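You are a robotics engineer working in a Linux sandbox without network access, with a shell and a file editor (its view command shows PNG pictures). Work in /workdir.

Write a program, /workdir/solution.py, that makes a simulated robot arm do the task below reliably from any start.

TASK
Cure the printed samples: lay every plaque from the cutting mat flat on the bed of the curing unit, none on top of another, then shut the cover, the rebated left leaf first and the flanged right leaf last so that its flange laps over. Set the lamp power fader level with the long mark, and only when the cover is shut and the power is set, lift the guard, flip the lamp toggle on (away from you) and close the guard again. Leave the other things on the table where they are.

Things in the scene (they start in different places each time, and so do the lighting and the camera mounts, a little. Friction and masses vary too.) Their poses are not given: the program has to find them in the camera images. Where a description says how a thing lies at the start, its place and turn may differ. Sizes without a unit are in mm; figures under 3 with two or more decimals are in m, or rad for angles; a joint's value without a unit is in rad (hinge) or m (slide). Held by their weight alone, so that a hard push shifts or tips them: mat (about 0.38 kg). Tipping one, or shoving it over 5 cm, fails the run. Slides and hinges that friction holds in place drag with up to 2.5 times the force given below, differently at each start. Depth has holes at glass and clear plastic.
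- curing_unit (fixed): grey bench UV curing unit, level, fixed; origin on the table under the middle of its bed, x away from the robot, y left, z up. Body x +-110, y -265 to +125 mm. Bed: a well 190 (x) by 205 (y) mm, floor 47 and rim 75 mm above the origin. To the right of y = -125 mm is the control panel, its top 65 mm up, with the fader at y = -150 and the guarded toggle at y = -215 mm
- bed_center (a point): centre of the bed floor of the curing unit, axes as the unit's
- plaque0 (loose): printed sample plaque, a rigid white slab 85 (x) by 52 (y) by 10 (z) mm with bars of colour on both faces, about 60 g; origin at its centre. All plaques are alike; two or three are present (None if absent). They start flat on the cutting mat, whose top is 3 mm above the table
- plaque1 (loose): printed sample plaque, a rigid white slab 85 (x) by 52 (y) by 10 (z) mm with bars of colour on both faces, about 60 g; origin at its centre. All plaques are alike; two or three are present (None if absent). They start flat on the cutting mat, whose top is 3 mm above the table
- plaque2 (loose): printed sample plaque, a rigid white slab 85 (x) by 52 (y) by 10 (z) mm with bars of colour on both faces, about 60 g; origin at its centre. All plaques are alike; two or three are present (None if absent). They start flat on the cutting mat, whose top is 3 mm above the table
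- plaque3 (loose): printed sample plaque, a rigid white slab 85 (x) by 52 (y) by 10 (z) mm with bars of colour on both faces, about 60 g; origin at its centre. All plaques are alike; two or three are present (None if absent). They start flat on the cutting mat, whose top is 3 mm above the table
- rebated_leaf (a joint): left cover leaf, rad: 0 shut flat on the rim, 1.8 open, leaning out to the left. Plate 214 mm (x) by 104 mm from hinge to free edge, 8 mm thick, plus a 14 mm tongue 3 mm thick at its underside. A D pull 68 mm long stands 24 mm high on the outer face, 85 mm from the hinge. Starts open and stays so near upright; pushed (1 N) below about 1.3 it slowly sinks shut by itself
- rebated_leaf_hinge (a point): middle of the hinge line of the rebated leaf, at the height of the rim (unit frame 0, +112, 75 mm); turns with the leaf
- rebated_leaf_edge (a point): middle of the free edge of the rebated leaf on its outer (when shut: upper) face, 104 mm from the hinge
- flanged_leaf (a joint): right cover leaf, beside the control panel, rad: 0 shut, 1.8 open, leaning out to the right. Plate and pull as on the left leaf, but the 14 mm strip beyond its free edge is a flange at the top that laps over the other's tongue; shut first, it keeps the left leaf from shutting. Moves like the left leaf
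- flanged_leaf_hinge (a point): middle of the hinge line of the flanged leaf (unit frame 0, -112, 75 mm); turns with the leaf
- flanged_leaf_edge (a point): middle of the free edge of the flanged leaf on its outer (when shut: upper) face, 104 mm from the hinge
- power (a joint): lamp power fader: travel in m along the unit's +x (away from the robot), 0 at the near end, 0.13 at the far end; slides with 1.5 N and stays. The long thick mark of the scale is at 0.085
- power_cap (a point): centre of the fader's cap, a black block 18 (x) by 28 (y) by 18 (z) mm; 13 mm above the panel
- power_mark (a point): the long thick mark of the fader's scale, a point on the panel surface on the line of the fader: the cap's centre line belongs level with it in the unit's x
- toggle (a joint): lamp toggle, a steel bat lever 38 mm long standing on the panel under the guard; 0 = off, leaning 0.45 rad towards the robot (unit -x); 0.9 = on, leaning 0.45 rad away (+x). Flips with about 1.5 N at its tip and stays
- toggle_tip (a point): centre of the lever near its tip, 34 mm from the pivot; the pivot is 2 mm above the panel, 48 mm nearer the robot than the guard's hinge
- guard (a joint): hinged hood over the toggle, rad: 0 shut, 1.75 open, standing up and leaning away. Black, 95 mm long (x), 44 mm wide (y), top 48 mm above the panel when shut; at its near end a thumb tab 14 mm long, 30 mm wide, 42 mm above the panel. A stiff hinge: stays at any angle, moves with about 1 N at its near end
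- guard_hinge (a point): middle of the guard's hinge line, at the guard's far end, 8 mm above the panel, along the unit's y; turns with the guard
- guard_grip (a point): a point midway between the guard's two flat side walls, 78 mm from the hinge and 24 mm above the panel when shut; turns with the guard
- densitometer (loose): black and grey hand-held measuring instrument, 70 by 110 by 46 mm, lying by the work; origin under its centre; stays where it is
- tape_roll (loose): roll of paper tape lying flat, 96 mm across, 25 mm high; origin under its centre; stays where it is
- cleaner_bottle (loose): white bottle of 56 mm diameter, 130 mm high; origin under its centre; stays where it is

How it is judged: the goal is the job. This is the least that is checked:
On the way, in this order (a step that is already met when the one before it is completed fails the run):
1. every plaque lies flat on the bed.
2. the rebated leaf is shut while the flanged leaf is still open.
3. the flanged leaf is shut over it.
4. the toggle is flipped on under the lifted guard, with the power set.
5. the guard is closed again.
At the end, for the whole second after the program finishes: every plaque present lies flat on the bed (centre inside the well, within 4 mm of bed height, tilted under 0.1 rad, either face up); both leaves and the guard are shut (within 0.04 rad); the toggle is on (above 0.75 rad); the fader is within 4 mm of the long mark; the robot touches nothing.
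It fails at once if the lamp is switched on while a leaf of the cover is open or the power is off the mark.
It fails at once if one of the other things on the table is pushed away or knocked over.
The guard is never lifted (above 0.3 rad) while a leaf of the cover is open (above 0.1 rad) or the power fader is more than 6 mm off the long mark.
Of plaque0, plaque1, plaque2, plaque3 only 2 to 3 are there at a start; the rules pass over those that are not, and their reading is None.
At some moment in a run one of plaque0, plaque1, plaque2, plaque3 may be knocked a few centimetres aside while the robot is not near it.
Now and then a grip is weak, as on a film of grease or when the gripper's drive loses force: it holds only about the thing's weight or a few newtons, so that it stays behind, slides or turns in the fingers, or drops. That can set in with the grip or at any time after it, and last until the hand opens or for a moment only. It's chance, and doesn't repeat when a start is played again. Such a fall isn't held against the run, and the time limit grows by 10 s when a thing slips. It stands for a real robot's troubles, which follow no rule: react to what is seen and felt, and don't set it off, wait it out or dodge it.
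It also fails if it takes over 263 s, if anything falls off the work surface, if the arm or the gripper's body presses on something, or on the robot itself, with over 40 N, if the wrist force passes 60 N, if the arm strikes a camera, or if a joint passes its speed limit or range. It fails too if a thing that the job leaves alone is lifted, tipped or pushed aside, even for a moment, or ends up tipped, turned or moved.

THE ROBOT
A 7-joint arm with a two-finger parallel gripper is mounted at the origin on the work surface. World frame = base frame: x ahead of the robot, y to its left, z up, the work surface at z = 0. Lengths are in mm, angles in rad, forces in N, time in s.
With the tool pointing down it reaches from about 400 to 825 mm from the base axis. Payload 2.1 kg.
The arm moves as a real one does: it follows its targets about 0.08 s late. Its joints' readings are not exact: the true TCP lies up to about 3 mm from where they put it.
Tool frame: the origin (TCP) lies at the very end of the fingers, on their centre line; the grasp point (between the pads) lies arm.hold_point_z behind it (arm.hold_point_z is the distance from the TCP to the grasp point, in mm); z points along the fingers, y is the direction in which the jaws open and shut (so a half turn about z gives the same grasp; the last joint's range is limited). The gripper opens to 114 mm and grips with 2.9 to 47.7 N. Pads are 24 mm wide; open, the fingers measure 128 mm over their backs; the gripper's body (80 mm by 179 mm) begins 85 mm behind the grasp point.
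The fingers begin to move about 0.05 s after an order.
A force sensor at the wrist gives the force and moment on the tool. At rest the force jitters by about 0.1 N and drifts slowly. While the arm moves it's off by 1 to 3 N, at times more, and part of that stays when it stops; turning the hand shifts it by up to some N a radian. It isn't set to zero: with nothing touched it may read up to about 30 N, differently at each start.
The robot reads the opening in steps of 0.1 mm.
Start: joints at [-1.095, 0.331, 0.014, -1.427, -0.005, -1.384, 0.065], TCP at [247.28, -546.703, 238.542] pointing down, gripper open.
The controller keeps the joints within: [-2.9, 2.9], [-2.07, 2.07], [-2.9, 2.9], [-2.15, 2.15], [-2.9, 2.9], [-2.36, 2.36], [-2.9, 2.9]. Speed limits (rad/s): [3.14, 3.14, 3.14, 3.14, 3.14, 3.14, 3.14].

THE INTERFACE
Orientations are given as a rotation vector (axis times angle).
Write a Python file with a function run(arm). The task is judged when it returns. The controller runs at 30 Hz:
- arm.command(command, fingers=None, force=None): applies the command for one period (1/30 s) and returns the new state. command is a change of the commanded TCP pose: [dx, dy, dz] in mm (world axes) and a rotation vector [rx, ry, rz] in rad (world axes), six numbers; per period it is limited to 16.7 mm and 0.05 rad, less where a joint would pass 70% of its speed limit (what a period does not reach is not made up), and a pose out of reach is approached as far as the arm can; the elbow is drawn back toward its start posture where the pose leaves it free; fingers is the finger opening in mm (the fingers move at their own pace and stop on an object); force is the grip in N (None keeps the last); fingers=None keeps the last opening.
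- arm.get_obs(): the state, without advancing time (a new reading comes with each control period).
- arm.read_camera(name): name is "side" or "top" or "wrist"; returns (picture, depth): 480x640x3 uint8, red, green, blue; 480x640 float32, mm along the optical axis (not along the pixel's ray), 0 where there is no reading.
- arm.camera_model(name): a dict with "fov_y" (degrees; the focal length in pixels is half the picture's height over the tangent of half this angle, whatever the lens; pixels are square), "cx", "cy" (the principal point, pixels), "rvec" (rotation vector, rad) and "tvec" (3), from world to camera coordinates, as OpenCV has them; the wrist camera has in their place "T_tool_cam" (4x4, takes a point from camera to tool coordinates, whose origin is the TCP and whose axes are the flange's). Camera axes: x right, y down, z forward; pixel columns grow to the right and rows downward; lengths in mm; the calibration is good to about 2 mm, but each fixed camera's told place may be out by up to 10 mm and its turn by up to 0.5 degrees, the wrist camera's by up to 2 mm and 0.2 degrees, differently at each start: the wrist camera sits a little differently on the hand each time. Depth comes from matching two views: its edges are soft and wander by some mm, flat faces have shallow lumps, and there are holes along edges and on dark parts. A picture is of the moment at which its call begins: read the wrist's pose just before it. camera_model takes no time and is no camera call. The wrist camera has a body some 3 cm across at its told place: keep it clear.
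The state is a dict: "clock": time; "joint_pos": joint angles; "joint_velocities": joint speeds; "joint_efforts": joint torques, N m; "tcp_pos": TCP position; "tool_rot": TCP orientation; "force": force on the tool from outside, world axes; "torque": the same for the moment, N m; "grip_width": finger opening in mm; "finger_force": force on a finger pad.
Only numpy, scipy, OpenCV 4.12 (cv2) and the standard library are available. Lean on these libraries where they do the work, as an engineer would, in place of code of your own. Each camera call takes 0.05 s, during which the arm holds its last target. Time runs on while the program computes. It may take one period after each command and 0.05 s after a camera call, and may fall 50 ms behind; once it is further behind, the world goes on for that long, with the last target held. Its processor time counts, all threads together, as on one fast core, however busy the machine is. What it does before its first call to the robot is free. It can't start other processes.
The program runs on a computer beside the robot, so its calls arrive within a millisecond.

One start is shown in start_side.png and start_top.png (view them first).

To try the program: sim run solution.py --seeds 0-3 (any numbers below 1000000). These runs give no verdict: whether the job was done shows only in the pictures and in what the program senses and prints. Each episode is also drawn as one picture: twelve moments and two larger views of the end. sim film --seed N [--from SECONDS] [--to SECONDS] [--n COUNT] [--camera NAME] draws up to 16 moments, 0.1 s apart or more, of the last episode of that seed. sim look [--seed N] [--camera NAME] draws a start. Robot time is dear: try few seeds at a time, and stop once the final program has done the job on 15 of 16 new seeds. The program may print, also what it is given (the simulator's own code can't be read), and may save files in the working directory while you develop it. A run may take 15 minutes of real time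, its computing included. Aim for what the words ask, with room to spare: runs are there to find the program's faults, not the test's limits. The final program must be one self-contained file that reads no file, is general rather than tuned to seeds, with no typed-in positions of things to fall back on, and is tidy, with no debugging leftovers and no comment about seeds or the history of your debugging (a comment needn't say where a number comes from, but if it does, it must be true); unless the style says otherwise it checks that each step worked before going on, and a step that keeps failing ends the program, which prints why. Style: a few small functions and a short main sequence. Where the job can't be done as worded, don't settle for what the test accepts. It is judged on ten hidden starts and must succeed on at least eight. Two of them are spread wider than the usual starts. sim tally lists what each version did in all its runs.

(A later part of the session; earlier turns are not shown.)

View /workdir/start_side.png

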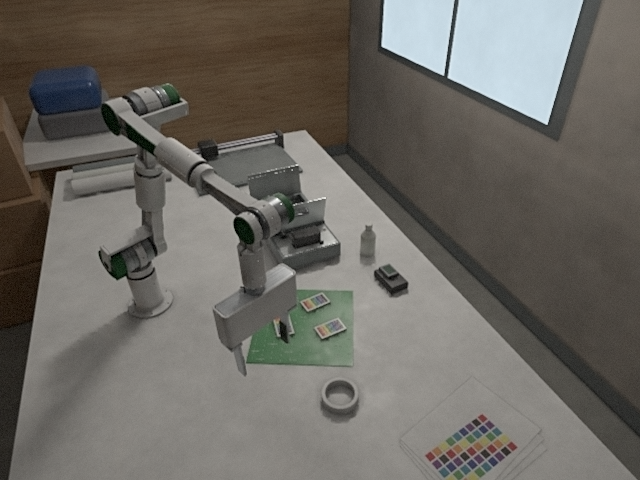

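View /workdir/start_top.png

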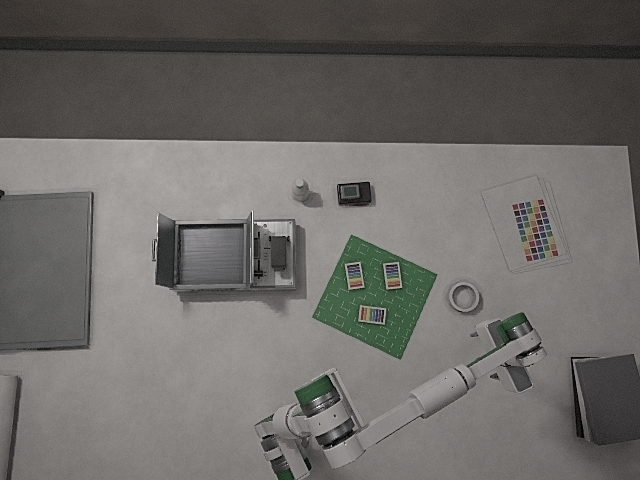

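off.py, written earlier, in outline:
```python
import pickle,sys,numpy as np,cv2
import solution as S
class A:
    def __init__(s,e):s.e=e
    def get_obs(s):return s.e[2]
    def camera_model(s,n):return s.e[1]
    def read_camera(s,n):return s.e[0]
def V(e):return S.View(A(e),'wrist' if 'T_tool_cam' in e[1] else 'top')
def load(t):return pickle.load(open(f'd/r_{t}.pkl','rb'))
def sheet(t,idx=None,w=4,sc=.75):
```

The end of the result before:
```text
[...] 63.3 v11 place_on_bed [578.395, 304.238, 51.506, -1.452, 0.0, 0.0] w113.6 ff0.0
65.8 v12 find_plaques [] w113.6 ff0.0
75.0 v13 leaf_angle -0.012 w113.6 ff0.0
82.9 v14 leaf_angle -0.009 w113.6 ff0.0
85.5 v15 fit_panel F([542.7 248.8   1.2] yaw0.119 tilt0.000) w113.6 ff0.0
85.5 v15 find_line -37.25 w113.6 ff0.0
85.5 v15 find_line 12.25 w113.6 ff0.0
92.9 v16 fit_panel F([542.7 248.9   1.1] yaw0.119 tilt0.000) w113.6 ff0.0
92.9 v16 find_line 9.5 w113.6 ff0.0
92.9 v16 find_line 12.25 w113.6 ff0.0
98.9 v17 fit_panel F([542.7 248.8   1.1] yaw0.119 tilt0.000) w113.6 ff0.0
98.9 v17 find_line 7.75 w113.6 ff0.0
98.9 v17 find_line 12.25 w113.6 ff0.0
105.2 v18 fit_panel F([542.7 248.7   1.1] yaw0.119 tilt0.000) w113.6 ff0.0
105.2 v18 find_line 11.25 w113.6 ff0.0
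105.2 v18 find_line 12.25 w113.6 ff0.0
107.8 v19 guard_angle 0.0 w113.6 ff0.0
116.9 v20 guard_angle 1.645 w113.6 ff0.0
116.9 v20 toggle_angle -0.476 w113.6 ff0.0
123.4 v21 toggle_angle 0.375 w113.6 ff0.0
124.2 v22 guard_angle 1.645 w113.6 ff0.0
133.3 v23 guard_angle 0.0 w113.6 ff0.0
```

```bash
cd /workdir; python3 -c "
from off import *
sheet('102.77',[2,8,11,13,14,16],3,1);plot('61.92',[(85,106),(108,134)])
np.set_printoptions(suppress=True,linewidth=150)
T=np.array(load('61.92')['trace']);u=S.Frame.level([542.7,248.8,1.1],.119);q=T[(T[:,0]>87.5)&(T[:,0]<104)][::5]
print(np.c_[q[:,0],u.local(q[:,1:4]),u.local(q[:,4:7]),q[:,7:12]][q[:,3]<90].round(1))"
```

View /workdir/m.png

View /workdir/m2.png

```text
[[  87.5  -37.3 -149.9   78.1  -37.3 -150.    76.5   -1.8   -1.1   -3.2   40.     0. ]
 [  87.7  -37.4 -150.    74.2  -37.3 -150.    74.1   -2.2   -1.5   -3.2   40.     0. ]
 [  87.9  -37.4 -150.    74.1  -37.3 -150.    74.1   -2.3   -1.2   -3.2   40.     0. ]
 [  88.   -37.7 -150.    73.9  -37.3 -150.    74.1   -2.2   -1.2   -3.3   37.1    0. ]
 [  88.2  -35.3 -150.    73.8  -37.3 -150.    74.1    1.8   -1.1   -4.7   17.9    7.9]
 [  88.4  -36.3 -150.    73.8  -37.3 -150.    74.1    1.3   -1.    -4.2   17.9    8. ]
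 [  88.5  -36.7 -150.    73.8  -36.8 -150.    74.1    1.    -1.    -4.5   17.9    8. ]
 [  88.7  -36.7 -150.    73.8  -33.8 -150.    74.1   -2.4   -1.2   -2.    17.9    8. ]
 [  88.9  -34.8 -150.    73.7  -28.5 -150.    74.1   -5.1   -2.4   -0.1   17.9    8. ]
 [  89.   -26.2 -150.1   73.7  -21.4 -150.    74.1   -5.9   -2.    -0.5   17.9    8. ]
 [  89.2  -17.  -150.2   73.7  -13.4 -150.    74.1   -6.    -1.7   -0.9   17.9    8. ]
 [  89.4   -8.1 -150.3   73.8   -5.2 -150.    74.1   -5.2   -1.4   -0.8   17.9    8. ]
 [  89.5   -0.1 -150.3   73.8    2.2 -150.    74.1   -5.5   -2.    -2.    17.9    8. ]
 [  89.7    6.2 -150.4   73.8    7.9 -150.    74.1   -5.5   -2.1   -1.9   17.9    8. ]
 [  89.9   10.4 -150.4   73.9   11.3 -150.    74.1   -5.5   -2.    -2.3   17.9    8. ]
 [  90.    11.9 -150.4   73.9   12.2 -150.    74.1   -5.3   -2.    -2.5   17.9    8. ]
 [  90.2   12.  -150.4   73.9   12.2 -150.    74.1   -5.3   -2.1   -3.1   17.9    8. ]
 [  90.4   12.  -150.4   73.9   12.2 -150.    74.1   -5.4   -2.2   -3.5   17.9    8. ]
 [  90.5   12.4 -150.4   74.    12.2 -150.    74.1   -4.6   -2.    -4.5   18.4    1.6]
 [  90.7   17.  -148.7   75.1   12.2 -150.    74.1   -2.2   -1.3   -3.4   36.2    0. ]
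 [  90.9   13.6 -148.6   75.1   12.2 -150.    74.1   -1.9   -1.7   -3.3   39.9    0. ]
 [  91.    13.8 -148.9   75.1   12.2 -150.    74.1   -2.2   -1.3   -3.5   40.     0. ]
 [  91.2   11.4 -149.4   77.6   12.2 -150.    86.    -2.3   -1.1   -4.9   40.     0. ]
 [  94.8    9.3 -149.9   87.5    9.5 -149.9   84.8   -1.7   -1.6   -3.5   40.     0. ]
 [  94.9    9.2 -149.9   77.9    9.5 -149.9   76.4   -1.7   -1.7   -4.    40.     0. ]
 [  95.1    9.3 -149.9   74.     9.5 -149.9   74.    -1.7   -1.5   -3.1   40.     0. ]
 [  95.2    9.4 -149.9   74.     9.5 -149.9   74.    -1.9   -1.4   -3.    40.     0. ]
 [  95.4    9.4 -149.9   74.     9.5 -149.9   74.    -2.    -1.5   -3.    37.1    0. ]
 [  95.6   11.5 -149.9   74.1    9.5 -149.9   74.     1.7   -1.1   -3.3   17.9    8. ]
 [  95.8   10.9 -149.9   74.1    9.5 -149.9   74.     1.5   -1.2   -4.2   17.9    8. ]
 [  95.9   10.4 -149.9   74.    12.2 -149.9   74.    -0.3   -1.9   -0.9   17.9    8. ]
 [  96.1   10.3 -149.9   73.9   15.  -149.9   74.    -3.9   -2.     2.1   17.9    8. ]
 [  96.2   10.3 -149.9   73.9   15.  -149.9   74.    -4.6   -2.3    2.4   17.9    8. ]
 [  96.4   10.3 -149.9   73.9   15.  -149.9   74.    -4.7   -2.3    2.6   17.9    8. ]
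 [  96.6   11.5 -149.6   73.2   15.  -149.9   74.    -2.5   -1.9   -3.6   20.9    0. ]
 [  96.8   13.7 -149.4   72.7   15.  -149.9   74.    -2.4   -1.6   -3.3   38.2    0. ]
 [  96.9   14.4 -149.6   73.1   15.  -149.9   74.    -2.2   -1.6   -3.    39.9    0. ]
 [  97.1   14.8 -149.8   73.4   15.  -149.9   74.    -2.2   -1.5   -3.2   40.     0. ]
 [  97.2   13.3 -150.1   82.3   15.  -149.9   92.3   -2.5   -2.    -5.1   40.     0. ]
 [ 100.8    7.6 -149.9   85.3    7.7 -150.    82.8   -2.    -1.4   -3.4   40.     0. ]
 [ 101.     7.5 -150.    76.7    7.7 -150.    75.4   -1.8   -1.4   -3.1   40.     0. ]
 [ 101.1    7.6 -150.    74.     7.7 -150.    74.    -2.4   -1.6   -2.9   40.     0. ]
 [ 101.3    7.7 -150.    74.1    7.7 -150.    74.    -2.2   -1.7   -3.1   40.     0. ]
 [ 101.5    7.6 -150.    74.1    7.7 -150.    74.    -2.2   -1.8   -3.2   33.6    0. ]
 [ 101.6    9.4 -150.    74.1    7.7 -150.    74.     0.7   -0.5   -4.2   17.9    8. ]
 [ 101.8    8.9 -150.    74.1    7.7 -150.    74.     1.2   -0.7   -3.8   17.9    8. ]
 [ 102.     8.6 -150.    74.1   10.7 -150.    74.    -1.    -1.1   -0.6   17.9    8. ]
 [ 102.1   10.4 -150.    73.9   17.8 -150.    74.    -5.    -2.     3.7   17.9    8. ]
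 [ 102.3   13.6 -150.1   73.9   19.5 -150.    74.    -5.1   -2.     3.2   17.9    8. ]
 [ 102.5   13.7 -150.1   73.9   19.5 -150.    74.    -5.    -2.1    3.2   17.9    8. ]
 [ 102.6   13.7 -150.1   73.9   19.5 -150.    74.    -5.    -2.2    3.2   17.9    8. ]
 [ 102.8   15.  -149.8   73.3   19.5 -150.    74.    -1.8   -0.8   -3.4   20.9    0. ]
 [ 103.    17.3 -149.6   72.7   19.5 -150.    74.    -2.    -1.2   -3.4   38.2    0. ]
 [ 103.1   18.2 -149.9   73.1   19.5 -150.    74.    -2.    -1.3   -3.2   39.9    0. ]
 [ 103.3   18.8 -150.1   73.4   19.5 -150.    74.    -2.    -1.4   -3.1   40.     0. ]
 [ 103.5   17.9 -150.4   82.2   19.5 -150.    92.3   -1.6   -1.4   -4.5   40.     0. ]]
```

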